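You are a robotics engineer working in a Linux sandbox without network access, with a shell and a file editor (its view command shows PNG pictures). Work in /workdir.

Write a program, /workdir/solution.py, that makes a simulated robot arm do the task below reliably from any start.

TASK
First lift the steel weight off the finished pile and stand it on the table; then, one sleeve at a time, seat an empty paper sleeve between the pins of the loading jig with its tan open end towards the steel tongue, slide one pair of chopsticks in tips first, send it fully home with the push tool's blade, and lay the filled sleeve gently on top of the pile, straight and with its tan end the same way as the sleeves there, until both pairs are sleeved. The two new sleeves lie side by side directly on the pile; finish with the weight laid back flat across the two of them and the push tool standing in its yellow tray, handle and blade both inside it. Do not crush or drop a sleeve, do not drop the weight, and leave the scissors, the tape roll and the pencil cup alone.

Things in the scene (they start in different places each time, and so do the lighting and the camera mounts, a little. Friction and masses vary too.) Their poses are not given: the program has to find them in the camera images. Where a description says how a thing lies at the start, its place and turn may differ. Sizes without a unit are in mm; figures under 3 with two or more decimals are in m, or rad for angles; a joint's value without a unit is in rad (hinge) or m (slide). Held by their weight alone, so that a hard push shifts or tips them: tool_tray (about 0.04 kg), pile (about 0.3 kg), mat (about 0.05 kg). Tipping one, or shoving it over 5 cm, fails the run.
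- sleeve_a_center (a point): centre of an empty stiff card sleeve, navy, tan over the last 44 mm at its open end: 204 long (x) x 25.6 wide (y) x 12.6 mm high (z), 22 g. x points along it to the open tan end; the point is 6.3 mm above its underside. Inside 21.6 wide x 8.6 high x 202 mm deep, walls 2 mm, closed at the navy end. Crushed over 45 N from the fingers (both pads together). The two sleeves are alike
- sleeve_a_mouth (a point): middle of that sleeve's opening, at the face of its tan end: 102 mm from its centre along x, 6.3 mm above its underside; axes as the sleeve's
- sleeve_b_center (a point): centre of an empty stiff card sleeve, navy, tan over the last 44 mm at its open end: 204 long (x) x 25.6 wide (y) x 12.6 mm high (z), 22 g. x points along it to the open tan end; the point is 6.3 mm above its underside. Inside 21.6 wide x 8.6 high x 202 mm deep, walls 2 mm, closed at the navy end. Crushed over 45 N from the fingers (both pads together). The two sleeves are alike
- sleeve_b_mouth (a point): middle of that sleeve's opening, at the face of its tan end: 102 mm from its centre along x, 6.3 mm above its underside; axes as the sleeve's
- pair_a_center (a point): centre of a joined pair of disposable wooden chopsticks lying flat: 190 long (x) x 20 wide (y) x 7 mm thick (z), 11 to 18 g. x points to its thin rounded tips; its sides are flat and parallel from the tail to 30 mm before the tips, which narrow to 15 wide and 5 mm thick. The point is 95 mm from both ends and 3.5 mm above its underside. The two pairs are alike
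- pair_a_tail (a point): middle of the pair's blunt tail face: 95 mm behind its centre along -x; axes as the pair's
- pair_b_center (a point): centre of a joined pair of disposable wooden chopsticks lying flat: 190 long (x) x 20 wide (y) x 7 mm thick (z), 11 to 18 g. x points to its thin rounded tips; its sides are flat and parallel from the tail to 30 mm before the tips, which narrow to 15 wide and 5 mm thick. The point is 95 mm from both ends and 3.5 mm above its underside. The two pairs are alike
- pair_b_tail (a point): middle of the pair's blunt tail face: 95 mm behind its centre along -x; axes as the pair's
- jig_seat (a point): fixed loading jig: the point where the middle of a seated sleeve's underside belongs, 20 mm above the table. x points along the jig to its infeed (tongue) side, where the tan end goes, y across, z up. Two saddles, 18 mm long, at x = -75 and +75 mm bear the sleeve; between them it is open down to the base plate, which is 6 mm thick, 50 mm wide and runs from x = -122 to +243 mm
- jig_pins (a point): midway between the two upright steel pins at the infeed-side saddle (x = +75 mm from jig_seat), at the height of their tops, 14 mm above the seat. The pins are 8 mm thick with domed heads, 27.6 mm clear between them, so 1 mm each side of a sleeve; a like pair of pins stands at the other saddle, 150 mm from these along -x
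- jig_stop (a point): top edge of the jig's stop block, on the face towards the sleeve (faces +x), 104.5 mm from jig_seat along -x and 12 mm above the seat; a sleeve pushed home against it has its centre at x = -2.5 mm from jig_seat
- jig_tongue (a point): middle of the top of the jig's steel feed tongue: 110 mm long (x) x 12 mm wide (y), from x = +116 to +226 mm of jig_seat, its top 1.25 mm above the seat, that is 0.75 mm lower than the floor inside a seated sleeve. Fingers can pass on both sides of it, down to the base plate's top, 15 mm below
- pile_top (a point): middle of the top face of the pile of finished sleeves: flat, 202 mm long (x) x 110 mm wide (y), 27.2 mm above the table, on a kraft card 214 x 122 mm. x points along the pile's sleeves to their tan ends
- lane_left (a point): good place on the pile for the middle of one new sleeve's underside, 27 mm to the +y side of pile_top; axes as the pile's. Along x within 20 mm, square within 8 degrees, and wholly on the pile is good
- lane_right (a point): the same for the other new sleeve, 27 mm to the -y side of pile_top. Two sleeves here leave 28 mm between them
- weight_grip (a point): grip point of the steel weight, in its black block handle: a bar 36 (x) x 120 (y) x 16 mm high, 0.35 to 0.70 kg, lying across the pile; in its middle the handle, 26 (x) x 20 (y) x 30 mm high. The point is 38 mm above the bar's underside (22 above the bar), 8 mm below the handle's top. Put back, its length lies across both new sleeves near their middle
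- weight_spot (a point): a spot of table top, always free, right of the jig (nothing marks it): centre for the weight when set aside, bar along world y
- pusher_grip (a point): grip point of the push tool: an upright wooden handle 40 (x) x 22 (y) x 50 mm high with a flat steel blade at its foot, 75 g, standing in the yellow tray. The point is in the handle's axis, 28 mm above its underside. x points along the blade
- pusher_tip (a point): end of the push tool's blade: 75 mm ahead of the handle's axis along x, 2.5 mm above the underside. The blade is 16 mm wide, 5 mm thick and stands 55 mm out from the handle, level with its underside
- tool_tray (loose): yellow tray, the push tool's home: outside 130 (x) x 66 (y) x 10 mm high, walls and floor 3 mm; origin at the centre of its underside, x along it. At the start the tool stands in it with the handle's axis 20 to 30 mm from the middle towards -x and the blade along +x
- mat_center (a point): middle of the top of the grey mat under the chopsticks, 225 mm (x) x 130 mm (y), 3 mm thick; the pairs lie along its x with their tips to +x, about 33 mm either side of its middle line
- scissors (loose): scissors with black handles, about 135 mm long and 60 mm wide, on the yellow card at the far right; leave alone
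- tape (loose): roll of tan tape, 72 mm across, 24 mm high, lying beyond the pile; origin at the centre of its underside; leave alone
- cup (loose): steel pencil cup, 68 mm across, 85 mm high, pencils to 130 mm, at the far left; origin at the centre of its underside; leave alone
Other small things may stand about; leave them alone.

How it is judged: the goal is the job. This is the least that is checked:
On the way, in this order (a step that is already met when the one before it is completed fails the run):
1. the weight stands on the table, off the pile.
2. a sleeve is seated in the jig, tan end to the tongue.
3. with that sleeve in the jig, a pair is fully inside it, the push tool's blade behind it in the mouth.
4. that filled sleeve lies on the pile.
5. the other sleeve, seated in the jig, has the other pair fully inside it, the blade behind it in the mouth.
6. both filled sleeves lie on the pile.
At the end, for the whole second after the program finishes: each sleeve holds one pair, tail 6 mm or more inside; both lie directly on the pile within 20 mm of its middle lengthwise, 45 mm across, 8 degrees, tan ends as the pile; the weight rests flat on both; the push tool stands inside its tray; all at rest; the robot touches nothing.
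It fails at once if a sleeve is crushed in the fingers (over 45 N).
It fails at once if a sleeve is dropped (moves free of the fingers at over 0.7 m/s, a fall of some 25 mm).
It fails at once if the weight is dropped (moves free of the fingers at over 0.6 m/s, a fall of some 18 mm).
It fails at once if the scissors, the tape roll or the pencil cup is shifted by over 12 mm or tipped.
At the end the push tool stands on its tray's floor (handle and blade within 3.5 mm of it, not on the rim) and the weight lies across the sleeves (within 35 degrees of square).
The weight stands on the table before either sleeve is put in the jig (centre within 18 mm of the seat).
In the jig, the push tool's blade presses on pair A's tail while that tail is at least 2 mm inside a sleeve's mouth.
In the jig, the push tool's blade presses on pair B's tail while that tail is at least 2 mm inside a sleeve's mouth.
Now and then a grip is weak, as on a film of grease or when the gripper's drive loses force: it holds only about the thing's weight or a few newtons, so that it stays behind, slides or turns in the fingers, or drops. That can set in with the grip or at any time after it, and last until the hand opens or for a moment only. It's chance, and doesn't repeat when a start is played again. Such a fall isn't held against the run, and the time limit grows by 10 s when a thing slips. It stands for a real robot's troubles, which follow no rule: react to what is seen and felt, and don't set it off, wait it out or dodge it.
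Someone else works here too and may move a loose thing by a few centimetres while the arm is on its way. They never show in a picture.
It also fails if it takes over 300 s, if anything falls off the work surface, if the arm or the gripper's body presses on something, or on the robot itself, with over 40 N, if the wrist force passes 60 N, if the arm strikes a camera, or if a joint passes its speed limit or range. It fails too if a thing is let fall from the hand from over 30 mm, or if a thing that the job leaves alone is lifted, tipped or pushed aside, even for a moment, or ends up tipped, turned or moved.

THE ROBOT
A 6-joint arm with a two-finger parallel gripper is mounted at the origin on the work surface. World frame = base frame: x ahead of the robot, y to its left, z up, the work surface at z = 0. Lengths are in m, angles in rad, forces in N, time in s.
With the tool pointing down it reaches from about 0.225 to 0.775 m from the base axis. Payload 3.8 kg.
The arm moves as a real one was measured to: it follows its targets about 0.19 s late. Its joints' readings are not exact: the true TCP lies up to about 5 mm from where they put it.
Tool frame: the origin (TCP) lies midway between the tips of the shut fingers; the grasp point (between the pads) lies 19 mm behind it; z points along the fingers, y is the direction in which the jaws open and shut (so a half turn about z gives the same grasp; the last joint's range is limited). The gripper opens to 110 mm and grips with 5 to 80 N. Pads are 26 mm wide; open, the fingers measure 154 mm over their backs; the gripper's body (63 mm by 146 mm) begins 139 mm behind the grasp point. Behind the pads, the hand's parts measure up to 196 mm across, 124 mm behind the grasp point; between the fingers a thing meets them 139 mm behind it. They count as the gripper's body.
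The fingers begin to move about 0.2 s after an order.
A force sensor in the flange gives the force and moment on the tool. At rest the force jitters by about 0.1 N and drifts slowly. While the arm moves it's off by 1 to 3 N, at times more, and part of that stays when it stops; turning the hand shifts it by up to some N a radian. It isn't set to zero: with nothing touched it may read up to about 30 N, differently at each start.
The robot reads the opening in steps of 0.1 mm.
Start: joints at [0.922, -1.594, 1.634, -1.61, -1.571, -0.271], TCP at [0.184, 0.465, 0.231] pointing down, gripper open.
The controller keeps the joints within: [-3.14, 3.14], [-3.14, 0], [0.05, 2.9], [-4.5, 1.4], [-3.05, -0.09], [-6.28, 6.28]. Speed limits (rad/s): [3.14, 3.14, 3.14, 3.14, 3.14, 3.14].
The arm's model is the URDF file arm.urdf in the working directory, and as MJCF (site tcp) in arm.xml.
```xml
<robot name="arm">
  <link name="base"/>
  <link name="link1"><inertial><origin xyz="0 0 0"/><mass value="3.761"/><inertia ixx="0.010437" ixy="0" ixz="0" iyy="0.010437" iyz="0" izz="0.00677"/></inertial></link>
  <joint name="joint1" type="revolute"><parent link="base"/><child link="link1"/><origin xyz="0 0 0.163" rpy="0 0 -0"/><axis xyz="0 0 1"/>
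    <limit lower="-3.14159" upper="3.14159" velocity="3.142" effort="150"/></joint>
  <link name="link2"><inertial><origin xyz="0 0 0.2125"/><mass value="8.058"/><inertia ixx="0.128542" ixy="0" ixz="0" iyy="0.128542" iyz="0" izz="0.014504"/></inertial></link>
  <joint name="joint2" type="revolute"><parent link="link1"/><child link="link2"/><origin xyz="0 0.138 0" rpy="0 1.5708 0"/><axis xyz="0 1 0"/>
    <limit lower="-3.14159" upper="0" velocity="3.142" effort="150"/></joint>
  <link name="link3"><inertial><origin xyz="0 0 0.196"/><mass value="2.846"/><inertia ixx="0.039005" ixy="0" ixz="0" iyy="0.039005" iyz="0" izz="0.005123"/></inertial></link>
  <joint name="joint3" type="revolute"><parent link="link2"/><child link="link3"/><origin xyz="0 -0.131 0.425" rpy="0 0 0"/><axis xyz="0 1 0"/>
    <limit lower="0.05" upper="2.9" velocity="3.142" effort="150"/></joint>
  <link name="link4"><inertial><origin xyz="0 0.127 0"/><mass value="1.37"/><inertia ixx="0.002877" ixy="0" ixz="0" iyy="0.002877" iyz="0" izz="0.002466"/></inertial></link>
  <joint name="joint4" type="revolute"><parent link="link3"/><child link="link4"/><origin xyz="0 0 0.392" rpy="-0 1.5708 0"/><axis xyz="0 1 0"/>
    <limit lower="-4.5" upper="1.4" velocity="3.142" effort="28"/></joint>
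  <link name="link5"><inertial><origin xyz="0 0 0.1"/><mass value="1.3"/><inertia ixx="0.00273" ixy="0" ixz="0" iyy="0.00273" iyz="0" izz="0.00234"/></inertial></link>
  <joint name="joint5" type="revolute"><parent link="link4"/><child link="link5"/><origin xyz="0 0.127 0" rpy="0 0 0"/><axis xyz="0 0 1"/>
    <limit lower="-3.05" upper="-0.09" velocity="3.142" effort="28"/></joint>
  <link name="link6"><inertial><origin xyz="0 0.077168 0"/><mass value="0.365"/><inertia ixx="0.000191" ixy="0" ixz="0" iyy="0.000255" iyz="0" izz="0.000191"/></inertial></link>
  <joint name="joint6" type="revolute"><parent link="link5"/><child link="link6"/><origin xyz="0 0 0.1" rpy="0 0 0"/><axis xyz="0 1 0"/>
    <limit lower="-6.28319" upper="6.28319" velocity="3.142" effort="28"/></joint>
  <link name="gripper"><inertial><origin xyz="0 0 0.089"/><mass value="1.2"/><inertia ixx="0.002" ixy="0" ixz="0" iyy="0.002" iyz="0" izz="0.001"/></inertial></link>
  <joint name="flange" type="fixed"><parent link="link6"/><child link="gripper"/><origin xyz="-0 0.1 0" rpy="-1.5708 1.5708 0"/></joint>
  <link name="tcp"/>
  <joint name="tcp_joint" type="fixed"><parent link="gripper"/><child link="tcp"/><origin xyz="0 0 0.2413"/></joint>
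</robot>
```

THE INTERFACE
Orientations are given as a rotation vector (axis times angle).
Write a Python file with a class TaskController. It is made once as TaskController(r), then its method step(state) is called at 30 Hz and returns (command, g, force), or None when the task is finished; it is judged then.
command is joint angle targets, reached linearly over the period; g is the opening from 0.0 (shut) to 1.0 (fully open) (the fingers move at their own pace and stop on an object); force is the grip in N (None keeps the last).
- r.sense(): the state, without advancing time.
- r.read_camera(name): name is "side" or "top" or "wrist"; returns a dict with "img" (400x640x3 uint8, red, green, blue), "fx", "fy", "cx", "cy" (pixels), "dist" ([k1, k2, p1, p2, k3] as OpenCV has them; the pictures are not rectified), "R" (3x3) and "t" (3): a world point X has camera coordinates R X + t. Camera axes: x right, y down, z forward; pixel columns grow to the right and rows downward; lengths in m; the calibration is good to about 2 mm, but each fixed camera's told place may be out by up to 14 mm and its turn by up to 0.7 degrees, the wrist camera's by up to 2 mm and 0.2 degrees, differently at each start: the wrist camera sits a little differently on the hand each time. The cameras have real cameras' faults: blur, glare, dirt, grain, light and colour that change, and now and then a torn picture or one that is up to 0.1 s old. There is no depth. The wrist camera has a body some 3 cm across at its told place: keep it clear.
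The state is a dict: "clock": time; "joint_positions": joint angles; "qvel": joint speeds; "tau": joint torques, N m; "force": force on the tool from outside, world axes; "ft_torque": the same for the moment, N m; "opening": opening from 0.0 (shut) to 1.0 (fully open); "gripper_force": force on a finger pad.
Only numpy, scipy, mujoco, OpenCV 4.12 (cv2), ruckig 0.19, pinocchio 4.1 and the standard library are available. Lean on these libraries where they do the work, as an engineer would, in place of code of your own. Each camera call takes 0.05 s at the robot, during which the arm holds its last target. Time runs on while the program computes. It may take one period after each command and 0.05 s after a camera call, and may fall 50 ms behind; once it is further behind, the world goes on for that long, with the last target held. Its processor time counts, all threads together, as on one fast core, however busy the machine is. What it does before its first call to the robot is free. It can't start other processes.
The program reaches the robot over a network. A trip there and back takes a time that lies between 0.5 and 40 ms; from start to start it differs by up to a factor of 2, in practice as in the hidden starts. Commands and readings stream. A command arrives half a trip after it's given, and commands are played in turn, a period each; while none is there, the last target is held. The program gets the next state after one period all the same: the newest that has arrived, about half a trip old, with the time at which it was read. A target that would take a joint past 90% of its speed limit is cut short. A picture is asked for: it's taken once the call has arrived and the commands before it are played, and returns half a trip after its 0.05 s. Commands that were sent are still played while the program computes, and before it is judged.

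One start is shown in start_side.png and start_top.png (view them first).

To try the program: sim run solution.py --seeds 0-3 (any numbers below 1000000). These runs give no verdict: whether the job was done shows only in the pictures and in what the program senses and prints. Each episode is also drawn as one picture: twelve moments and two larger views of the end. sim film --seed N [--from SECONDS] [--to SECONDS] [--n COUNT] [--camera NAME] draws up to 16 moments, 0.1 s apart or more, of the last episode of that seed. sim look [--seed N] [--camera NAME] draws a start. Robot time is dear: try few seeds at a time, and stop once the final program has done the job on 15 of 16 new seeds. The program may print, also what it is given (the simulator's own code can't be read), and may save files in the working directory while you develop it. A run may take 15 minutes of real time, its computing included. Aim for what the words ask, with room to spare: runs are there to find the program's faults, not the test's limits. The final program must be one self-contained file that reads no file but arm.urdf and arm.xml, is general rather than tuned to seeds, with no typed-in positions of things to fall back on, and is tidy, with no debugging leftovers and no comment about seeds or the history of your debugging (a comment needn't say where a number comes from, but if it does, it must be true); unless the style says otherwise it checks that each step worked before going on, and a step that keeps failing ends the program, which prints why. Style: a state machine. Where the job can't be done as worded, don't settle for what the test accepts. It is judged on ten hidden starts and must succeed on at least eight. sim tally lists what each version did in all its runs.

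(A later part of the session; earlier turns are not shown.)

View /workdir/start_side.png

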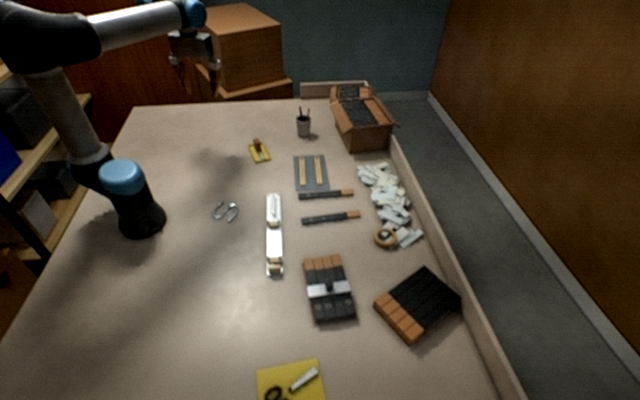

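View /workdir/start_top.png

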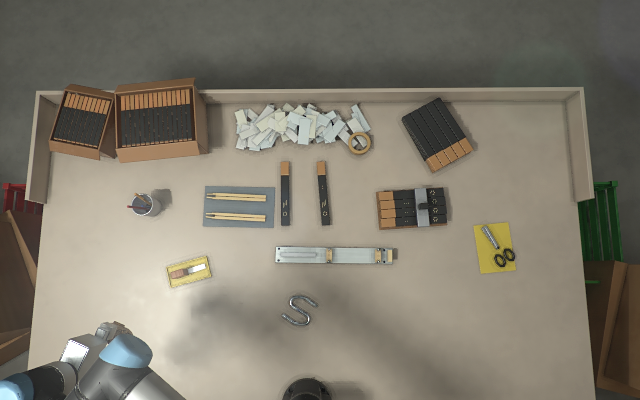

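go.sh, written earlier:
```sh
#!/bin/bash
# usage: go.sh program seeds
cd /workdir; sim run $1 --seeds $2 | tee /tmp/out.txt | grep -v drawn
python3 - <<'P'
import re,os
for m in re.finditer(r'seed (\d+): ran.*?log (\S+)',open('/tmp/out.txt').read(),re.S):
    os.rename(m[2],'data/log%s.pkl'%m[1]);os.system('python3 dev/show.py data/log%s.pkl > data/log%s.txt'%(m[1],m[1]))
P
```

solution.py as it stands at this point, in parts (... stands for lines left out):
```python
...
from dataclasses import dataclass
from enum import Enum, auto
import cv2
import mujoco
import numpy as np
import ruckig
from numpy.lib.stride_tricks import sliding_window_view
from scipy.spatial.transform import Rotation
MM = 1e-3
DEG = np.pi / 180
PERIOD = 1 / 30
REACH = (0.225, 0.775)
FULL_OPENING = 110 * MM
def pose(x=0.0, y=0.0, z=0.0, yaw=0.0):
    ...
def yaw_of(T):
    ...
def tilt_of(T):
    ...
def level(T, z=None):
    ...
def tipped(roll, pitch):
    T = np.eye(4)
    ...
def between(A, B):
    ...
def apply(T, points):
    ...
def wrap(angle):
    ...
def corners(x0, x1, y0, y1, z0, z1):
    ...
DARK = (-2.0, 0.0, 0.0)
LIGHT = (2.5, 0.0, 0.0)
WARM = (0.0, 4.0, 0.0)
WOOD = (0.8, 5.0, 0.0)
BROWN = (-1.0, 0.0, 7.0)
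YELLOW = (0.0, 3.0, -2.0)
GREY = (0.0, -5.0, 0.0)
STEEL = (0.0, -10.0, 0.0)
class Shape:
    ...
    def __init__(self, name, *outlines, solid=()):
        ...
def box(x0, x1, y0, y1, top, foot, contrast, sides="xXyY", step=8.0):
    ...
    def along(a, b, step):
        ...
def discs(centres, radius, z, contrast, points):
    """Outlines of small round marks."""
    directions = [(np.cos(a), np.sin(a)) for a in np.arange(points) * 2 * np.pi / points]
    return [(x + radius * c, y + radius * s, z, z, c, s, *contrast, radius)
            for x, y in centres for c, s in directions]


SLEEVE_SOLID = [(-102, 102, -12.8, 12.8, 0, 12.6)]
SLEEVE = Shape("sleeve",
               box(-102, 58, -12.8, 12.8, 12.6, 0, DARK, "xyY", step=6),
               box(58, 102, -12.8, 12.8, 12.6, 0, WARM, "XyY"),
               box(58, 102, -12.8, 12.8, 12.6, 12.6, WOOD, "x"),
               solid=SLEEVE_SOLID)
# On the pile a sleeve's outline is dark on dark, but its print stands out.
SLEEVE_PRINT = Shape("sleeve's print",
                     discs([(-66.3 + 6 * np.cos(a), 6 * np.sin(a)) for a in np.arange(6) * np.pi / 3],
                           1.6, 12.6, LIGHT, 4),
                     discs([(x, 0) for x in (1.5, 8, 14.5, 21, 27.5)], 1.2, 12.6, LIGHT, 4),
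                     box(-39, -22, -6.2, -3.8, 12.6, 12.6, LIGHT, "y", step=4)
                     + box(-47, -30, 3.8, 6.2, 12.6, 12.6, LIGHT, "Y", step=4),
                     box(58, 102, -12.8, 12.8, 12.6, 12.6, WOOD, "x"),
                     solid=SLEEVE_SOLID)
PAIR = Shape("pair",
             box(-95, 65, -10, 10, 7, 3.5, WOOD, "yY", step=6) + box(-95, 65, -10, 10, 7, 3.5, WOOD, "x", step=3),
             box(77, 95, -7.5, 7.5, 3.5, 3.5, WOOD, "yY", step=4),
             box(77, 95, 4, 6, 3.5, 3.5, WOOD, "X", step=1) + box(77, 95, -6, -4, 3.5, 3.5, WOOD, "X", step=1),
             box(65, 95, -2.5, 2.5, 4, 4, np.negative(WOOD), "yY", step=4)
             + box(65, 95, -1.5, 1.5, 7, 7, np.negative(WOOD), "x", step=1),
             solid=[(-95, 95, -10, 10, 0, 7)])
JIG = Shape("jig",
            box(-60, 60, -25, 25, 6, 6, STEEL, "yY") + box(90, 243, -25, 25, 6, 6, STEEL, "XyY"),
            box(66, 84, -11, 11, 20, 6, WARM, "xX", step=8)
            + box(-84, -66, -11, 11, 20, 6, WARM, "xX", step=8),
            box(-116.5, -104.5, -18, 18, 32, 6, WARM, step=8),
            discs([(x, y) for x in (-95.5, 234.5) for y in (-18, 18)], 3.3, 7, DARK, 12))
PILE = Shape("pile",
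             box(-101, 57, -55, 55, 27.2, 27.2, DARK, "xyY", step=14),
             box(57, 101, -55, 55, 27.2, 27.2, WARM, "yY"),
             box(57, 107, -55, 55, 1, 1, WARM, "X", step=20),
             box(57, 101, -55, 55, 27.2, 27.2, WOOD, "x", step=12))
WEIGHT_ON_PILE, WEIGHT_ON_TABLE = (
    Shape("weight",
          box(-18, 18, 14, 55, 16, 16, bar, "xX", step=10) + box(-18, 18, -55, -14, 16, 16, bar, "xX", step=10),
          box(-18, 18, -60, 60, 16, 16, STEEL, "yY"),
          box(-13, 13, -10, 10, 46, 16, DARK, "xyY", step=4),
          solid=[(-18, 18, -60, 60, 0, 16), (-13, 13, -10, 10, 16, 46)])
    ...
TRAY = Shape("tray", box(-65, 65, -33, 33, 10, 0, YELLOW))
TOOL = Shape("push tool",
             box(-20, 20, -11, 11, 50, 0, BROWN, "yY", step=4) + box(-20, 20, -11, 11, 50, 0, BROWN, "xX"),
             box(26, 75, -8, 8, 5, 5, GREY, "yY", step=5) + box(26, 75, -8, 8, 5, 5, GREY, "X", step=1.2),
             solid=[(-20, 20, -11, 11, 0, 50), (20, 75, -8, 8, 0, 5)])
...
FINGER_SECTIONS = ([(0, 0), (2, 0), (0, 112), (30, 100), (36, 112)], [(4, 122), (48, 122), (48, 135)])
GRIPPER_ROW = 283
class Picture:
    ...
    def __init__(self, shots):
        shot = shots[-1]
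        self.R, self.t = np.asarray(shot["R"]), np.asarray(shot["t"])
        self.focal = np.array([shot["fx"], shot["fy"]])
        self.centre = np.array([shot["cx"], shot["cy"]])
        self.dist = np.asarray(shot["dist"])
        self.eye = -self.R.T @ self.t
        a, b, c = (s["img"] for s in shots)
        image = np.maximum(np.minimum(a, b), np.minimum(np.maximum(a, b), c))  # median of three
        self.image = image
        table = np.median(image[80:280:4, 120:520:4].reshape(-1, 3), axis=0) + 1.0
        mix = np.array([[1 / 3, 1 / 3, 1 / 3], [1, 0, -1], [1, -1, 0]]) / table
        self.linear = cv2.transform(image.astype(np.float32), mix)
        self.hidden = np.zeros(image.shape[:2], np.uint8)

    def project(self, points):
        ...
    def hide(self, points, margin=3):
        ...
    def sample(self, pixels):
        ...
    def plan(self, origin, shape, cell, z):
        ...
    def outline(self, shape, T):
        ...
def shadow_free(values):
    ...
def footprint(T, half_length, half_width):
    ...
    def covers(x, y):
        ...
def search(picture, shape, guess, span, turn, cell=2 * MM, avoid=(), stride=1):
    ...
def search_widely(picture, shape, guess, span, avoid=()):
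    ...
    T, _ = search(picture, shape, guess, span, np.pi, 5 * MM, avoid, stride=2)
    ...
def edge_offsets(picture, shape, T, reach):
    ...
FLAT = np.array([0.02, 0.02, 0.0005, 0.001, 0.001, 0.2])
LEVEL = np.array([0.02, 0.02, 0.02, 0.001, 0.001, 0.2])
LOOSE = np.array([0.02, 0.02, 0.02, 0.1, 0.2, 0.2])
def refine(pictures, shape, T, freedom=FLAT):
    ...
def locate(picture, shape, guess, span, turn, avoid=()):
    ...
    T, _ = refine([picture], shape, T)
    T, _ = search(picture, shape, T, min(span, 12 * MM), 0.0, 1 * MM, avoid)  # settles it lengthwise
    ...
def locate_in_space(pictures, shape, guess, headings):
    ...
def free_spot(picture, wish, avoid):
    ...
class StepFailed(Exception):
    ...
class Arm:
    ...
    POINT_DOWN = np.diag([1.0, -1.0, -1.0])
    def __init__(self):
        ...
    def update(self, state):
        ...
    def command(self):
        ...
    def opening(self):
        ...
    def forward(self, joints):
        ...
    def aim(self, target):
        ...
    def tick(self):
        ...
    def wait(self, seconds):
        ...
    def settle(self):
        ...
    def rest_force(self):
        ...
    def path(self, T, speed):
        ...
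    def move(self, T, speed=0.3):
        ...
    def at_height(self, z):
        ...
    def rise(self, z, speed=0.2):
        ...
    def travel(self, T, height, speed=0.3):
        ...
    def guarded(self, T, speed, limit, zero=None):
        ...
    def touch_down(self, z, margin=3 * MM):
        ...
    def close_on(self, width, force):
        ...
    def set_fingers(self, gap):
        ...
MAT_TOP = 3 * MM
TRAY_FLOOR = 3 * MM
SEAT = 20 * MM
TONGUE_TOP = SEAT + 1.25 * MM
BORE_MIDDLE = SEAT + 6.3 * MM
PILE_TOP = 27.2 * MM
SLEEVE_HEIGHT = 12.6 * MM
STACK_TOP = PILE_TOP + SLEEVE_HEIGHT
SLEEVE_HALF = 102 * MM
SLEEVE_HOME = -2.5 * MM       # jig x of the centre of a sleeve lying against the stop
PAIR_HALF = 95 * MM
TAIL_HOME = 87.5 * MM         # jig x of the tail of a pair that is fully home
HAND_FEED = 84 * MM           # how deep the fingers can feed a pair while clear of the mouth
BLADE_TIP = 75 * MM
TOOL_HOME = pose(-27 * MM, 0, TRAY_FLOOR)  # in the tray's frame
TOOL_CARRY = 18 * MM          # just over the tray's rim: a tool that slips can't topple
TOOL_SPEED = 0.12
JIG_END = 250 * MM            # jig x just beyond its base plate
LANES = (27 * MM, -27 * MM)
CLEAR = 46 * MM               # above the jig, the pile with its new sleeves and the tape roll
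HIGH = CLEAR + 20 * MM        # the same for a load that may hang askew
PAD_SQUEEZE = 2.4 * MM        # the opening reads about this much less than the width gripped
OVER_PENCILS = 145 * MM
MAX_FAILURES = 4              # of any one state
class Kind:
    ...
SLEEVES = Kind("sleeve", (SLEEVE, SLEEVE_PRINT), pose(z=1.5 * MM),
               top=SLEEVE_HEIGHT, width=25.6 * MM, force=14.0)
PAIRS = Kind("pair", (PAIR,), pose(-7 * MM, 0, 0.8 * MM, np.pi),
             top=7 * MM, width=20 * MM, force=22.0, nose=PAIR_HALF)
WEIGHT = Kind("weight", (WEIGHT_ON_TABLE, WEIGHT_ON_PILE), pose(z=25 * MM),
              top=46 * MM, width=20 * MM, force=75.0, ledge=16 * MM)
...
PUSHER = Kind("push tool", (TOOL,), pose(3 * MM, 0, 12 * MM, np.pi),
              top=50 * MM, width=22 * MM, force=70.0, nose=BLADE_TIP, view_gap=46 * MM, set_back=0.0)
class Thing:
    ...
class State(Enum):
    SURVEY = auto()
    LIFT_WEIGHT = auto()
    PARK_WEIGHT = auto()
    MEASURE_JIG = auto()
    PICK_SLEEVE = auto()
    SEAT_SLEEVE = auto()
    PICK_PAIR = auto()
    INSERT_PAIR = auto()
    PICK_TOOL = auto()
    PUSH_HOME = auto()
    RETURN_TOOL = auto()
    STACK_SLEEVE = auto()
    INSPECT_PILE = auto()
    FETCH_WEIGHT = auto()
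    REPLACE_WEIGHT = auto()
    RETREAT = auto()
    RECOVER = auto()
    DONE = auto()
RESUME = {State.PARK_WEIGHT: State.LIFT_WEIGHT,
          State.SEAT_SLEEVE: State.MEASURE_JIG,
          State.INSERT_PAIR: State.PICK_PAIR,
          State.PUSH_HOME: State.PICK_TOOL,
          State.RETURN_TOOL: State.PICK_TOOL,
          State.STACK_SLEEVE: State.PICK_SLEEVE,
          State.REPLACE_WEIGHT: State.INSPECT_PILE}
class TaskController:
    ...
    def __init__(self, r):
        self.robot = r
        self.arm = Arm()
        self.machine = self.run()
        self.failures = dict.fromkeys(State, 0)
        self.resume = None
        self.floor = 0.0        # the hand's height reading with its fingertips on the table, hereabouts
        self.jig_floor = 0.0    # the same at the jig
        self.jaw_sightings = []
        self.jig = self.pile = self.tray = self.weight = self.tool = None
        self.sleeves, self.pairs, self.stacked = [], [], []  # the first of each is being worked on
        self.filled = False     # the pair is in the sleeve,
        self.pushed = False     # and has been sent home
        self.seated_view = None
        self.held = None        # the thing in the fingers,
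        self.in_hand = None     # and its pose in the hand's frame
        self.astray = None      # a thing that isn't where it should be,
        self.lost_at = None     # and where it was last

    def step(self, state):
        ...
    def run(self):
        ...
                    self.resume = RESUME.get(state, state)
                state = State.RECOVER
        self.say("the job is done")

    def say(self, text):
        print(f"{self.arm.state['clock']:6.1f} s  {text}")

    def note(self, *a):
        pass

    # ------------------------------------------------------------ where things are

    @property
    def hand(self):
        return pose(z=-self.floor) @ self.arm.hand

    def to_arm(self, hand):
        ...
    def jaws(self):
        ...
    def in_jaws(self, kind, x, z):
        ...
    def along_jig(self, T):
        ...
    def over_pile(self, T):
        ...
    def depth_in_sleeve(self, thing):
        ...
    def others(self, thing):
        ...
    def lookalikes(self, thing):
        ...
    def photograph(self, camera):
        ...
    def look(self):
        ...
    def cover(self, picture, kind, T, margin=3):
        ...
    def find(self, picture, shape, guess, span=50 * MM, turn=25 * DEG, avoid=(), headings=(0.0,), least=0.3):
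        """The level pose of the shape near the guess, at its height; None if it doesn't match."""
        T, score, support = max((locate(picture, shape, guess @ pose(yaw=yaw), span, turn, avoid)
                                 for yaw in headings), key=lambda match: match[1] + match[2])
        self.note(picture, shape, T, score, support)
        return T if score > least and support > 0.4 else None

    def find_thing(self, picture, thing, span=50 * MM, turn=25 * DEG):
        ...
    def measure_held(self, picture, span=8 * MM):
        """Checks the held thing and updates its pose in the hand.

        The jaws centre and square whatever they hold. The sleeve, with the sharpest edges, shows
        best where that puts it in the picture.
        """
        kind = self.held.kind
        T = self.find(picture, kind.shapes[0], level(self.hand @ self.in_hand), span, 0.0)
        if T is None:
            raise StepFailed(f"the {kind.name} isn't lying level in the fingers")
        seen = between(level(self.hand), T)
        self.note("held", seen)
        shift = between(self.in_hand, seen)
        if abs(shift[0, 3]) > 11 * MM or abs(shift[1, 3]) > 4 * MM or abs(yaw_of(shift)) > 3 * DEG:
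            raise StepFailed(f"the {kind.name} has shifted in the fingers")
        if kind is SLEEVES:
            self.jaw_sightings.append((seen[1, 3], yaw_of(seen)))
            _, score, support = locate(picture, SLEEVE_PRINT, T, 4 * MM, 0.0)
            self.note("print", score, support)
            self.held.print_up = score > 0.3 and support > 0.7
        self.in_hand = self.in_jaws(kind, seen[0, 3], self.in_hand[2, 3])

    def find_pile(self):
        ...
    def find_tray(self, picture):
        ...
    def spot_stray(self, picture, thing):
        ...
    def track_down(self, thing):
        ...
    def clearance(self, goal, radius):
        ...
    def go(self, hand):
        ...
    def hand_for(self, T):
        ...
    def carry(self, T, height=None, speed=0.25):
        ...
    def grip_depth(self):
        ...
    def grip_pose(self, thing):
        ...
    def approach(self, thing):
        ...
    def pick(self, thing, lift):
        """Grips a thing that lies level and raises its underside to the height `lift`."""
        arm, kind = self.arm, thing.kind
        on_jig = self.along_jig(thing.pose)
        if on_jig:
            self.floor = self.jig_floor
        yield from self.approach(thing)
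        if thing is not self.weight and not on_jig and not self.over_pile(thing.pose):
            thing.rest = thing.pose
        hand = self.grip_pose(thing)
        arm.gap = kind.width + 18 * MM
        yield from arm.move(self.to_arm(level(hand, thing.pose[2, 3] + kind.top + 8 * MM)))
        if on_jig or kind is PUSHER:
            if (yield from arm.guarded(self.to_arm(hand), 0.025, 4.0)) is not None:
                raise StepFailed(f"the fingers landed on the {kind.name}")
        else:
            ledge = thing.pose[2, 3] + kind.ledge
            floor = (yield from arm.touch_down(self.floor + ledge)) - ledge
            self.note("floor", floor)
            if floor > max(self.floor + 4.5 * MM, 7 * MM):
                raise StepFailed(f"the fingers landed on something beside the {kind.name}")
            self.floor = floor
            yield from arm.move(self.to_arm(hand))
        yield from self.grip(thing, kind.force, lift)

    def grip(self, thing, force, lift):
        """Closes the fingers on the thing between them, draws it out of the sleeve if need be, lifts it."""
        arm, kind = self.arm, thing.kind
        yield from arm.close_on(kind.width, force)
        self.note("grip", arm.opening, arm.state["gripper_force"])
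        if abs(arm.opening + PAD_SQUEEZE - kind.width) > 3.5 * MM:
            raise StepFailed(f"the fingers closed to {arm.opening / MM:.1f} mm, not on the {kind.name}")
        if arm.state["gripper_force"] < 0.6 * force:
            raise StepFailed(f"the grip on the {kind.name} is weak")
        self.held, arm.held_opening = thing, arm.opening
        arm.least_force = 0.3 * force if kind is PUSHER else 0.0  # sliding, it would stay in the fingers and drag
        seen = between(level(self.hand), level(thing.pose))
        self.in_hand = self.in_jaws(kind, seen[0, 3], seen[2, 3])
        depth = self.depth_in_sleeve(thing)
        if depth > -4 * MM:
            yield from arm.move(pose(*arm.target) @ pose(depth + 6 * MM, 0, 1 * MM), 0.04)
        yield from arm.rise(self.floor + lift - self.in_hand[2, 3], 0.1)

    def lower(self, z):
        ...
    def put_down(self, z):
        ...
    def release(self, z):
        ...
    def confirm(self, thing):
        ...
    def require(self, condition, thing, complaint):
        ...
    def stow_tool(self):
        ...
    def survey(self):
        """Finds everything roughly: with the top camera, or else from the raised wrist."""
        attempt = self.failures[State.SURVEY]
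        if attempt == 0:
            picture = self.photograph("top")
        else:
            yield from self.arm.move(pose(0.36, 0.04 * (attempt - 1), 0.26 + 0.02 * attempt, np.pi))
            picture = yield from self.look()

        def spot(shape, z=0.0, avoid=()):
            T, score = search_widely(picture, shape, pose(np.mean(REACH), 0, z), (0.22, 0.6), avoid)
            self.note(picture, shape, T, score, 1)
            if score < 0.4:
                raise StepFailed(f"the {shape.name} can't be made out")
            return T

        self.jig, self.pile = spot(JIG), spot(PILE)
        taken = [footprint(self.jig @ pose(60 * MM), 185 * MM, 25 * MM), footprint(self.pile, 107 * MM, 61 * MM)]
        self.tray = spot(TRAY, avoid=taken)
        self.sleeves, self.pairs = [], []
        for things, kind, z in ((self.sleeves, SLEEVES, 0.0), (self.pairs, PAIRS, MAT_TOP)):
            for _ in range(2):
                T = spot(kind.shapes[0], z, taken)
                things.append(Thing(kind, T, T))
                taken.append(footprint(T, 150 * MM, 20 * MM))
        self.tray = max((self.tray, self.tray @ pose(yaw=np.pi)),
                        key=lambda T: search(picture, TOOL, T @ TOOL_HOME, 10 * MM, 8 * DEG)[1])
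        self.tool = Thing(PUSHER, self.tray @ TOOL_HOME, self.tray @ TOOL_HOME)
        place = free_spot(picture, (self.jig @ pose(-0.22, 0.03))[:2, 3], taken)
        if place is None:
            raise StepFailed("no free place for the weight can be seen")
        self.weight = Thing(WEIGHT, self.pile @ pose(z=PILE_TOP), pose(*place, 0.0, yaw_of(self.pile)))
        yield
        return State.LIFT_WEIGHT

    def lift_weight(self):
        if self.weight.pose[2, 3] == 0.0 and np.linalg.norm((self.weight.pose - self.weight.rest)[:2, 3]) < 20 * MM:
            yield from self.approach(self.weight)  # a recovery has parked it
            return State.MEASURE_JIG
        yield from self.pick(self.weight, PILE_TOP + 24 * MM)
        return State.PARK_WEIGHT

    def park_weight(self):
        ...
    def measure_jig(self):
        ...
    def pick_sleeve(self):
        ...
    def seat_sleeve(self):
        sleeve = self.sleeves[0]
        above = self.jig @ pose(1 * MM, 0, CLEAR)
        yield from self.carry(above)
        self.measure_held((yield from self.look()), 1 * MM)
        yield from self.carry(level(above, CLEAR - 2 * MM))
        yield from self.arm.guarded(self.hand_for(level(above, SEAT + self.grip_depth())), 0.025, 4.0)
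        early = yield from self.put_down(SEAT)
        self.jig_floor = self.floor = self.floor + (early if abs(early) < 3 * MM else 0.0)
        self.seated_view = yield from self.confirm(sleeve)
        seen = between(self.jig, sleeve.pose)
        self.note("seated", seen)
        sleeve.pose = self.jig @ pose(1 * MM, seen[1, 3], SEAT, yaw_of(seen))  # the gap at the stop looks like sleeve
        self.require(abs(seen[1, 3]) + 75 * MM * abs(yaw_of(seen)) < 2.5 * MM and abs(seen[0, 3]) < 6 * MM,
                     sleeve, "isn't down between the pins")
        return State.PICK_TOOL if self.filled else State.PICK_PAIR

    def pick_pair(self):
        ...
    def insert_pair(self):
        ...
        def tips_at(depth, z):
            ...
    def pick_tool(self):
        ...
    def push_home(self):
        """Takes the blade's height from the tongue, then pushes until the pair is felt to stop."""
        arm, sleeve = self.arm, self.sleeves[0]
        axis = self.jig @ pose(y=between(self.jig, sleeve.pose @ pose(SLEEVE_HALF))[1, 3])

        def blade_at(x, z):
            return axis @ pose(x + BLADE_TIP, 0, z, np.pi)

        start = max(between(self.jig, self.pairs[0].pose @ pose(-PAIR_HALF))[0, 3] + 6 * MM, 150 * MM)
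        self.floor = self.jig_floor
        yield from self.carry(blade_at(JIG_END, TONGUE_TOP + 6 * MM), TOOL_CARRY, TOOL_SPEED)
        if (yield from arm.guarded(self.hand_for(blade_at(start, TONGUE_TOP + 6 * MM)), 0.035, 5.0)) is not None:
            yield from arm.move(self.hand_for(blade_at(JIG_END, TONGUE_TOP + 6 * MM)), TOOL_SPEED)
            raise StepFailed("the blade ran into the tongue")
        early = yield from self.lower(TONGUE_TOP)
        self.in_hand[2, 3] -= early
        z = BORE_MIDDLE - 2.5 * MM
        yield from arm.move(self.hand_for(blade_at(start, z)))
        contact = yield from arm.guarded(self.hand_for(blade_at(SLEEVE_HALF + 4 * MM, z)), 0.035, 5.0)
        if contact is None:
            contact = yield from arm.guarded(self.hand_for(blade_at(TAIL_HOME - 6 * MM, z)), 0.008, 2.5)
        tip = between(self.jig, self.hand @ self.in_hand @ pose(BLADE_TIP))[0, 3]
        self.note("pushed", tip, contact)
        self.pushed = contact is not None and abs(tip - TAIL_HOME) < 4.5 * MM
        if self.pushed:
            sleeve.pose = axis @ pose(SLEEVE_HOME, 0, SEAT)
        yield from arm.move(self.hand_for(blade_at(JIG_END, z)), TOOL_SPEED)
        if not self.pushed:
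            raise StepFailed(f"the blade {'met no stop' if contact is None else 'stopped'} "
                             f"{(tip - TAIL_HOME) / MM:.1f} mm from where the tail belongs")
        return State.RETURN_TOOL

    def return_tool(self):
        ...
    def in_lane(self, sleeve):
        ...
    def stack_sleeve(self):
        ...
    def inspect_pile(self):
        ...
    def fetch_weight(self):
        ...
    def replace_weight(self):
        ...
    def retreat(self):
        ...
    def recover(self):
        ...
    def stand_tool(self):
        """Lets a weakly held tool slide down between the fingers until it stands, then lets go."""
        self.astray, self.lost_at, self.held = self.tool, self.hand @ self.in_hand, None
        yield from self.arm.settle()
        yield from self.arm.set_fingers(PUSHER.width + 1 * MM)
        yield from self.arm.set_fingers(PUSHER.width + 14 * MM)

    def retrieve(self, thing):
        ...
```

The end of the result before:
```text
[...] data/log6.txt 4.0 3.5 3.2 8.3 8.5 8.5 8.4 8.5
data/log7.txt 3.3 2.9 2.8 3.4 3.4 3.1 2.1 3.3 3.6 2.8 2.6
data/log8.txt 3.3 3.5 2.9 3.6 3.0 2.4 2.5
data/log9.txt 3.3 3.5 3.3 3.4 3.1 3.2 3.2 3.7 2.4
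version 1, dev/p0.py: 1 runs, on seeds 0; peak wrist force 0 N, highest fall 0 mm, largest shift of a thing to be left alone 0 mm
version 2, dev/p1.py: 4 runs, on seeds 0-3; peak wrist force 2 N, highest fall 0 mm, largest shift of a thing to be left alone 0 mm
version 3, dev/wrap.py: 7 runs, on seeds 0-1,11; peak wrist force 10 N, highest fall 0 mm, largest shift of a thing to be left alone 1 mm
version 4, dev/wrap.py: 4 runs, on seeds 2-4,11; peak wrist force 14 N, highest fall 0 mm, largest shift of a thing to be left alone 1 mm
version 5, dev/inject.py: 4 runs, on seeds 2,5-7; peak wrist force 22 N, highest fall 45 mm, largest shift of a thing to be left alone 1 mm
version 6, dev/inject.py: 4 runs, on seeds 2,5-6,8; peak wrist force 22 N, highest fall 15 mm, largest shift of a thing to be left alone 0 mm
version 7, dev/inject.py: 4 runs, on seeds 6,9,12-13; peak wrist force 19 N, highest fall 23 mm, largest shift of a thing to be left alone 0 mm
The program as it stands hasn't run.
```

```bash
cd /workdir && cp solution.py dev/master.py && sed -i "s#/workdir/solution.py#/workdir/dev/master.py#" dev/wrap.py dev/inject.py && python3 - <<'P'
p='dev/master.py'; s=open(p).read()
def rep(a,b):
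    global s
    assert s.count(a)==1,a
    s=s.replace(a,b)
rep('''        arm.gap = kind.width + 18 * MM
        yield from arm.move(self.to_arm(level(hand, thing.pose[2, 3] + kind.top + 8 * MM)))
''','''        arm.gap = kind.width + (8 if self.cramped is thing else 18) * MM
        yield from arm.move(self.to_arm(level(hand, thing.pose[2, 3] + kind.top + 8 * MM)))
''')
rep('''            if floor > max(self.floor + 4.5 * MM, 7 * MM):
                raise StepFailed(f"the fingers landed on something beside the {kind.name}")
            self.floor = floor
            yield from arm.move(self.to_arm(hand))
''','''            if floor < max(self.floor + 4.5 * MM, 7 * MM):
                self.floor = floor
                yield from arm.move(self.to_arm(hand))
            elif kind is SLEEVES and floor < self.floor + kind.top - 5 * MM:
                yield from arm.rise(arm.target[2] + 0.8 * MM)  # on something low: enough is left to grip
            else:
                self.cramped = None if self.cramped is thing else thing
                raise StepFailed(f"the fingers landed on something beside the {kind.name}")
''')
rep('''        self.astray = None      # a thing that isn't where it should be,
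''','''        self.cramped = None     # a thing with little room for the fingers beside it
        self.astray = None      # a thing that isn't where it should be,
''')
rep('''        if self.weight.pose[2, 3] == 0.0 and np.linalg.norm((self.weight.pose - self.weight.rest)[:2, 3]) < 20 * MM:
            yield from self.approach(self.weight)  # a recovery has parked it
            return State.MEASURE_JIG
        yield from self.pick(self.weight, PILE_TOP + 24 * MM)
''','''        weight = self.weight
        if weight.pose[2, 3] == 0.0 and np.linalg.norm((weight.pose - weight.rest)[:2, 3]) < 20 * MM:
            yield from self.approach(weight)  # a recovery has parked it
            return State.MEASURE_JIG
        yield from self.pick(weight, PILE_TOP + 24 * MM)
''')
rep('''        arm.least_force = 0.3 * force if kind is PUSHER else 0.0  # sliding, it would stay in the fingers and drag
''','''        # The tall tool would slide down without leaving the fingers, and drag.
        arm.least_force = 0.3 * force if kind is PUSHER else 0.0
''')
rep('''        sleeve.pose = self.jig @ pose(1 * MM, seen[1, 3], SEAT, yaw_of(seen))  # the gap at the stop looks like sleeve
''','''        # The dark gap at the stop looks like more sleeve, so x is taken from where it was put.
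        sleeve.pose = self.jig @ pose(1 * MM, seen[1, 3], SEAT, yaw_of(seen))
''')
rep('''            _, score, support = locate(picture, SLEEVE_PRINT, T, 4 * MM, 0.0)''','''            _, score, support = locate(picture, SLEEVE_PRINT, T, 4 * MM, 0.0)''')
rep('''        self.image = image
''','''        self.image = image  # dev
''')
open(p,'w').write(s)
P
cat > dev/build.py <<'P'
import re
s=open('/workdir/dev/master.py').read()
s=s.replace('''    def note(self, *a):
        pass

''','')
s=''.join(l for l in s.splitlines(True) if 'self.note(' not in l and not l.rstrip().endswith('# dev'))
open('/workdir/solution.py','w').write(s)
P
python3 dev/build.py; python3 -m pyflakes solution.py 2>&1 | head; awk 'length>110{print FILENAME": "FNR": "length}' solution.py; grep -n "note\|seed\|debug" solution.py
python3 - <<'P'
import ast,re
s=open('/workdir/solution.py').read(); t=ast.parse(s)
names=set()
for n in ast.walk(t):
    if isinstance(n,(ast.FunctionDef,ast.ClassDef)): names.add(n.name)
    if isinstance(n,ast.Name) and isinstance(n.ctx,ast.Store): names.add(n.id)
    if isinstance(n,ast.Attribute) and isinstance(n.ctx,ast.Store): names.add(n.attr)
print([n for n in names if len(re.findall(r'\b'+n+r'\b',s))<2])
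for f in ast.walk(t):
    if isinstance(f,ast.FunctionDef):
        st={n.id for n in ast.walk(f) if isinstance(n,ast.Name) and isinstance(n.ctx,ast.Store)}|{a.arg for a in f.args.args}
        ld={n.id for n in ast.walk(f) if isinstance(n,ast.Name) and isinstance(n.ctx,ast.Load)}
        if st-ld-{'_','self'}: print(f.name,st-ld)
P
```

```text
solution.py: 133: 114
solution.py: 135: 111
solution.py: 152: 112
solution.py: 1058: 113
solution.py: 1192: 113
['pick_sleeve', 'park_weight', 'fetch_weight', 'target_position', 'lift_weight', 'current_position', 'TaskController', 'max_acceleration', 'inspect_pile', 'measure_jig', 'return_tool', 'push_home', 'pick_tool', 'recover', 'replace_weight', 'max_velocity', 'retreat', 'pick_pair', 'max_jerk', 'stack_sleeve', 'seat_sleeve', 'insert_pair', 'synchronization']
```

```bash
cd /workdir && python3 - <<'P'
p='dev/master.py'; s=open(p).read()
def rep(a,b):
    global s
    assert s.count(a)==1,a
    s=s.replace(a,b)
rep('''        """Lets a weakly held tool slide down between the fingers until it stands, then lets go."""
        self.astray, self.lost_at, self.held = self.tool, self.hand @ self.in_hand, None
        yield from self.arm.settle()
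        yield from self.arm.set_fingers(PUSHER.width + 1 * MM)
        yield from self.arm.set_fingers(PUSHER.width + 14 * MM)
''','''        """Sets a weakly held tool straight down, and lets go gradually so that it stays upright."""
        arm = self.arm
        self.astray, self.lost_at, self.held = self.tool, self.hand @ self.in_hand, None
        arm.held_opening = None
        yield from arm.guarded(arm.at_height(self.floor + PUSHER.hand[2, 3]), 0.02, 2.5)
        yield from arm.set_fingers(PUSHER.width + 1 * MM)
        yield from arm.set_fingers(PUSHER.width + 14 * MM)
''')
rep('''             box(-95, 65, -10, 10, 7, 3.5, WOOD, "yY", step=6) + box(-95, 65, -10, 10, 7, 3.5, WOOD, "x", step=3),
''','''             box(-95, 65, -10, 10, 7, 3.5, WOOD, "yY", step=6)
             + box(-95, 65, -10, 10, 7, 3.5, WOOD, "x", step=3),
''')
rep('''             box(77, 95, 4, 6, 3.5, 3.5, WOOD, "X", step=1) + box(77, 95, -6, -4, 3.5, 3.5, WOOD, "X", step=1),
''','''             box(77, 95, 4, 6, 3.5, 3.5, WOOD, "X", step=1)
             + box(77, 95, -6, -4, 3.5, 3.5, WOOD, "X", step=1),
''')
rep('''          box(-18, 18, 14, 55, 16, 16, bar, "xX", step=10) + box(-18, 18, -55, -14, 16, 16, bar, "xX", step=10),
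''','''          box(-18, 18, 14, 55, 16, 16, bar, "xX", step=10)
          + box(-18, 18, -55, -14, 16, 16, bar, "xX", step=10),
''')
rep('''        taken = [footprint(self.jig @ pose(60 * MM), 185 * MM, 25 * MM), footprint(self.pile, 107 * MM, 61 * MM)]
''','''        taken = [footprint(self.jig @ pose(60 * MM), 185 * MM, 25 * MM),
                 footprint(self.pile, 107 * MM, 61 * MM)]
''')
rep('''        if (yield from arm.guarded(self.hand_for(blade_at(start, TONGUE_TOP + 6 * MM)), 0.035, 5.0)) is not None:
''','''        contact = yield from arm.guarded(self.hand_for(blade_at(start, TONGUE_TOP + 6 * MM)), 0.035, 5.0)
        if contact is not None:
''')
open(p,'w').write(s)
P
python3 dev/build.py
echo '[[["RETURN_TOOL",0.3],["STACK_SLEEVE",0.4]],[["PUSH_HOME",1.5],["STACK_SLEEVE",0.4]]]' > dev/plan.json; touch dev/short; rm -rf data/claim*; dev/go.sh dev/inject.py 5,6
```

```text
seed 5: ran (300.52 s, 2.54 s of it while the program computed)
  peaks (forces smoothed over 0.04 s; joint_speed as a share of its limit): {'wrist_N': 15.24, 'joint_speed': 0.65}
  printed:
    plan [['RETURN_TOOL', 0.3], ['STACK_SLEEVE', 0.4]]
    log data/r_15971_22939.pkl
      48.3 s  PICK_PAIR failed: the grip on the pair is weak
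    92.4 drop ['RETURN_TOOL', 0.3]
      92.7 s  RETURN_TOOL failed: the grip has gone weak
    132.5 drop ['STACK_SLEEVE', 0.4]
     133.1 s  STACK_SLEEVE failed: the load slipped out of the fingers
     143.7 s  RECOVER failed: the grip on the sleeve is weak
     263.9 s  PICK_TOOL failed: the grip on the push tool is weak
seed 6: ran (269.99 s, 2.48 s of it while the program computed)
  peaks (forces smoothed over 0.04 s; joint_speed as a share of its limit): {'wrist_N': 13.82, 'joint_speed': 0.7}
  printed:
    plan [['PUSH_HOME', 1.5], ['STACK_SLEEVE', 0.4]]
    log data/r_38137_22940.pkl
    71.2 drop ['PUSH_HOME', 1.5]
      71.4 s  PUSH_HOME failed: the grip has gone weak
    114.0 drop ['STACK_SLEEVE', 0.4]
     114.6 s  STACK_SLEEVE failed: the load slipped out of the fingers
     126.9 s  PICK_SLEEVE failed: the load slipped out of the fingers
2 run
```

```bash
cd /workdir && rm dev/short; grep -v "   see" data/log6.txt | awk '$1>68 && $1<160'; echo; grep -v "   see" data/log5.txt | awk '$1>88 && $1<200'; grep drawn /tmp/out.txt
```

```text
  68.8    grip 0.0197 69.9947
  69.7    held [2.8 -0.2 -12.0 | 178.77 p0.00]
  69.7 PUSH_HOME
  71.4 PUSH_HOME failed: the grip has gone weak
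  71.4 RECOVER
  79.5    found [445.6 235.7 3.0 | -86.87 p-0.87] 0.9048 0.0030
  79.5 PICK_TOOL
  84.8    grip 0.0197 69.9976
  85.7    held [2.8 0.3 -12.0 | 179.16 p0.00]
  85.7 PUSH_HOME
  90.0    early 0.0026
  97.1    pushed 0.0874 [ 0.44 -0.    0.04]
  98.8 RETURN_TOOL
 104.2    early 0.0011
 106.1    in tray [48.39 12.03]
 106.1 PICK_SLEEVE
 112.6    grip 0.0235 14.5167
 113.6    held [-0.1 0.6 -1.5 | 0.01 p0.00]
 113.6    print 0.5258 1.0000
 113.6 STACK_SLEEVE
 114.6 STACK_SLEEVE failed: the load slipped out of the fingers
 114.6 RECOVER
 120.6    found [497.5 -167.8 4.8 | 97.76 p-0.00] 0.0013 0.0000
 120.6 PICK_SLEEVE
 125.4    floor 0.0027
 126.4    grip 0.0235 14.8191
 126.9 PICK_SLEEVE failed: the load slipped out of the fingers
 126.9 RECOVER
 133.1    found [497.2 -167.8 4.1 | 97.77 p-0.00] 0.0012 0.0000
 133.1 PICK_SLEEVE
 137.9    floor 0.0027
 139.0    grip 0.0233 14.8650
 140.2    held [-0.0 0.6 -1.5 | -0.07 p0.00]
 140.2    print 0.1442 0.3396
 140.2 SEAT_SLEEVE
 141.6    held [-0.0 0.6 -1.5 | -0.07 p0.00]
 141.6    print 0.1585 0.4717
 145.3    early -0.0005
 147.1    seated [-2.9 -0.1 20.0 | 0.08 p0.00]
 147.1 PICK_TOOL
 154.7    grip 0.0193 69.9958
 155.6    held [2.8 -0.2 -12.0 | 179.02 p0.00]
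 155.6 PUSH_HOME

  90.4    pushed 0.0886 [0.44 0.07 0.04]
  92.1 RETURN_TOOL
  92.7 RETURN_TOOL failed: the grip has gone weak
  92.7 RECOVER
 100.5    found [433.3 284.9 7.8 | -87.14 p-6.54] 6.5403 0.0030
 106.7    grip 0.0193 69.9957
 112.3    early 0.0070
 114.1 PICK_TOOL
 118.7    grip 0.0193 69.9964
 119.5    held [3.3 -1.8 -12.0 | 178.00 p0.00]
 119.5 RETURN_TOOL
 123.0    early -0.0001
 124.9    in tray [47.67 11.23]
 124.9 PICK_SLEEVE
 131.2    grip 0.0233 15.0304
 132.1    held [0.1 0.6 -1.5 | -0.18 p0.00]
 132.1    print 0.6511 1.0000
 132.1 STACK_SLEEVE
 133.1 STACK_SLEEVE failed: the load slipped out of the fingers
 133.1 RECOVER
 139.1    found [482.0 -129.2 2.2 | 81.93 p0.92] 5.7618 0.0000
 143.7    grip 0.0248 4.9703
 143.7 RECOVER failed: the grip on the sleeve is weak
 143.7 RECOVER
 150.7    found [482.4 -131.8 0.9 | 82.12 p-0.25] 5.2152 0.0000
 154.9    grip 0.0233 14.0282
 160.1    early 0.0016
 161.2 PICK_SLEEVE
 166.4    floor 0.0035
 167.4    grip 0.0233 15.0097
 168.6    held [-0.5 0.6 -1.5 | -0.05 p0.00]
 168.6    print 0.0408 0.2941
 168.6 SEAT_SLEEVE
 170.7    held [-0.3 0.7 -1.5 | -0.11 p0.00]
 170.7    print 0.0564 0.2857
 174.6    early -0.0015
 176.4    seated [0.9 -0.2 20.0 | -0.11 p0.00]
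 176.4 PICK_TOOL
 183.7    grip 0.0193 69.9967
 184.6    held [2.9 -0.8 -12.0 | 178.89 p0.00]
 184.6 PUSH_HOME
 190.2    early -0.0009
 197.2    pushed 0.0885 [0.44 0.07 0.04]
 198.8 RETURN_TOOL
seed 5 drawn, picture: /workdir/pics/film_30_5.png
seed 6 drawn, picture: /workdir/pics/film_30_6.png
```

```bash
cd /workdir && md5sum solution.py && sim run solution.py --seeds 100-103 > data/final_100.txt; grep -vE "s  [A-Z_]+$" data/final_100.txt
```

```text
2fed5611356ad0be2b99a3e6e56cd836  solution.py
seed 100: ran (208.42 s, 1.69 s of it while the program computed)
  peaks (forces smoothed over 0.04 s; joint_speed as a share of its limit): {'wrist_N': 8.39, 'joint_speed': 0.66}
  printed:
     127.1 s  PICK_PAIR failed: the grip on the pair is weak
     207.1 s  the job is done
seed 101: ran (172.26 s, 3.52 s of it while the program computed)
  peaks (forces smoothed over 0.04 s; joint_speed as a share of its limit): {'wrist_N': 17.48, 'joint_speed': 0.64}
  printed:
      57.0 s  PICK_PAIR failed: the pair isn't where it was
      78.8 s  PICK_PAIR failed: the pair isn't where it was
     114.3 s  INSERT_PAIR failed: the pair didn't go in
     138.7 s  PICK_PAIR failed: the pair has shifted in the fingers
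     150.7 s  PICK_PAIR failed: the pair has shifted in the fingers
     170.8 s  PICK_PAIR failed: the pair has shifted in the fingers
     170.8 s  giving up: PICK_PAIR keeps failing
seed 102: ran (207.83 s, 1.69 s of it while the program computed)
  peaks (forces smoothed over 0.04 s; joint_speed as a share of its limit): {'wrist_N': 9.78, 'joint_speed': 0.7}; upsets: ['sleeve_a was moved 26 mm at 3.8 s']
  printed:
     206.5 s  the job is done
seed 103: ran (208.62 s, 1.64 s of it while the program computed)
  peaks (forces smoothed over 0.04 s; joint_speed as a share of its limit): {'wrist_N': 9.08, 'joint_speed': 0.64}; upsets: ['sleeve_a was moved 18 mm at 3.5 s']
  printed:
     207.3 s  the job is done
seed 100 drawn, picture: /workdir/pics/film_34_100.png
seed 101 drawn, picture: /workdir/pics/film_34_101.png
seed 102 drawn, picture: /workdir/pics/film_34_102.png
seed 103 drawn, picture: /workdir/pics/film_34_103.png
4 run
```

View /workdir/pics/film_34_101.png

```bash
cd /workdir && cat > dev/wrap_short.py <<'P'
exec(open('/workdir/dev/wrap.py').read())
Logged=TaskController
class TaskController(Logged):
    def step(s,st):
        return None if st['clock']>125 else super().step(st)
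P
dev/go.sh dev/wrap_short.py 101; cat data/log101.txt
```

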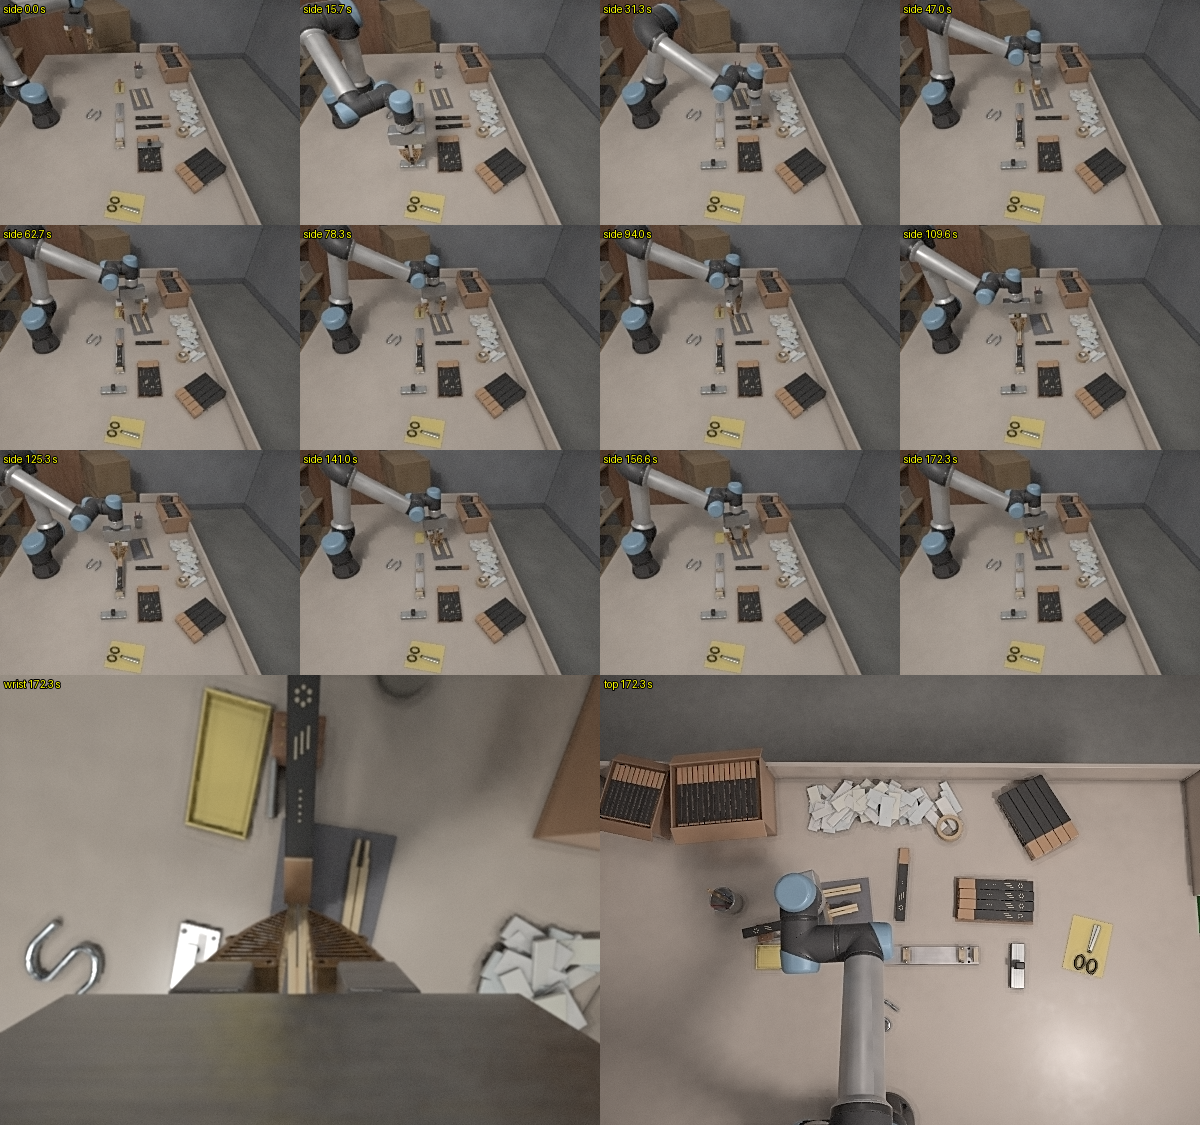

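```text
seed 101: ran (126.32 s, 3.82 s of it while the program computed)
  peaks (forces smoothed over 0.04 s; joint_speed as a share of its limit): {'wrist_N': 19.04, 'joint_speed': 0.64}
  printed:
    log data/r_83095_32045.pkl
      57.0 s  PICK_PAIR failed: the pair isn't where it was
      88.7 s  PICK_PAIR failed: the pair isn't where it was
     100.7 s  RECOVER failed: the grip on the pair is weak
     111.8 s  RECOVER failed: the fingers closed to 13.4 mm, not on the pair
     123.0 s  RECOVER failed: the fingers closed to 14.1 mm, not on the pair
1 run
   0.0 SURVEY
   0.0    see jig [435.0 -128.0 0.0 | 91.17 p0.00] 0.70 1.00
   0.0    see pile [585.0 -295.0 0.0 | 87.93 p0.00] 0.65 1.00
   0.0    see tray [425.0 290.0 0.0 | 90.91 p0.00] 0.88 1.00
   0.0    see sleeve [627.0 -107.0 0.0 | 0.00 p0.00] 0.83 1.00
   0.0    see sleeve [629.0 -38.0 0.0 | -3.45 p0.00] 0.82 1.00
   0.0    see pair [539.0 162.0 3.0 | 100.71 p0.00] 0.93 1.00
   0.0    see pair [600.0 171.0 3.0 | 100.71 p0.00] 0.92 1.00
   1.8 LIFT_WEIGHT
   5.2    see weight [589.4 -262.2 27.2 | 91.09 p0.00] 0.95 1.00
   6.4    see weight [589.5 -262.7 27.2 | 90.85 p0.00] 0.97 0.97
  10.6    floor 0.0032
  11.8    grip 0.0174 74.9947
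  12.3 PARK_WEIGHT
  17.7    early -0.0007
  19.6    see weight [409.0 -349.5 0.0 | 88.85 p0.00] 0.94 0.94
  19.6 MEASURE_JIG
  21.9    see jig [434.2 -124.0 0.0 | 91.04 p0.00] 0.81 0.84
  23.6    see jig [434.2 -124.4 0.0 | 90.87 p0.00] 0.89 0.93
  25.2    see jig [434.2 -123.7 0.0 | 91.04 p0.00] 0.87 0.84
  25.2    jig [434.3 -123.9 0.0 | 90.91 p0.00]
  25.2 PICK_SLEEVE
  27.9    see sleeve [626.9 -103.7 0.0 | 1.44 p0.00] 0.90 0.87
  31.2    floor 0.0036
  32.2    grip 0.0234 14.7310
  33.5    see sleeve [626.5 -103.2 45.9 | 1.54 p0.00] 0.80 0.95
  33.5    held [-0.4 0.5 -1.5 | 0.09 p0.00]
  33.5    print 0.6270 0.9655
  33.5 SEAT_SLEEVE
  35.6    see sleeve [434.5 -122.5 46.0 | 91.02 p0.00] 0.79 0.91
  35.6    held [-0.0 0.2 -1.5 | 0.23 p0.00]
  35.6    print 0.7954 1.0000
  39.5    early -0.0013
  41.4    see sleeve [434.4 -122.5 20.0 | 90.90 p0.00] 0.86 0.89
  41.4    seated [1.4 -0.1 20.0 | -0.02 p0.00]
  41.4 PICK_PAIR
  44.8    see pair [540.6 168.1 3.0 | -77.15 p0.00] 0.62 0.78
  48.9    see pair [537.8 167.0 3.0 | 100.12 p0.00] 0.73 0.83
  53.0    see pair [541.0 168.1 3.0 | -77.52 p0.00] 0.66 0.77
  57.0    see pair [537.7 167.0 3.0 | 100.19 p0.00] 0.69 0.84
  57.0 PICK_PAIR failed: the pair isn't where it was
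  57.0 RECOVER
  59.5    see pair [543.7 167.0 3.0 | 100.19 p0.00] 0.76 0.00
  63.9    see pair [541.5 167.1 8.4 | 100.37 p-0.00] 0.00 0.78
  63.9    see pair [541.5 167.1 8.4 | 100.37 p-0.00] 0.00 0.78
  65.1    found [541.5 167.1 8.4 | 100.37 p-0.00] 0.0014 0.0030
  68.9    grip 0.0171 22.0000
  73.0    early 0.0052
  74.6 PICK_PAIR
  76.6    see pair [540.4 167.8 3.0 | -76.74 p0.00] 0.63 0.79
  80.6    see pair [536.1 168.0 3.0 | 99.96 p0.00] 0.70 0.87
  84.7    see pair [540.4 167.7 3.0 | -76.82 p0.00] 0.63 0.78
  88.7    see pair [537.1 165.8 3.0 | 100.21 p0.00] 0.71 0.65
  88.7 PICK_PAIR failed: the pair isn't where it was
  88.7 RECOVER
  91.2    see pair [543.1 165.8 3.0 | 100.21 p0.00] 0.75 0.00
  95.6    see pair [541.6 167.1 8.8 | 100.33 p0.25] 0.00 0.73
  95.6    see pair [541.6 167.1 8.8 | 100.33 p0.25] 0.00 0.73
  96.8    found [541.6 167.1 8.8 | 100.33 p0.25] 1.2628 0.0030
 100.7    grip 0.0196 0.7174
 100.7 RECOVER failed: the grip on the pair is weak
 100.7 RECOVER
 104.0    see pair [547.1 165.8 3.0 | 100.21 p0.00] 0.81 0.00
 106.9    see pair [544.2 167.3 8.9 | 99.96 p0.59] 0.00 0.78
 106.9    see pair [544.2 167.3 8.9 | 99.96 p0.59] 0.00 0.78
 108.0    found [544.2 167.3 8.9 | 99.96 p0.59] 0.5923 0.0030
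 111.8    grip 0.0134 21.9999
 111.8 RECOVER failed: the fingers closed to 13.4 mm, not on the pair
 111.8 RECOVER
 115.2    see pair [549.1 167.8 3.0 | 100.21 p0.00] 0.74 0.00
 118.1    see pair [546.7 167.5 8.3 | 99.95 p0.00] 0.00 0.79
 118.1    see pair [546.7 167.5 8.3 | 99.95 p0.00] 0.00 0.79
 119.2    found [546.7 167.5 8.3 | 99.95 p0.00] 0.0007 0.0030
 123.0    grip 0.0141 21.9999
 123.0 RECOVER failed: the fingers closed to 14.1 mm, not on the pair
 123.0 RECOVER
```

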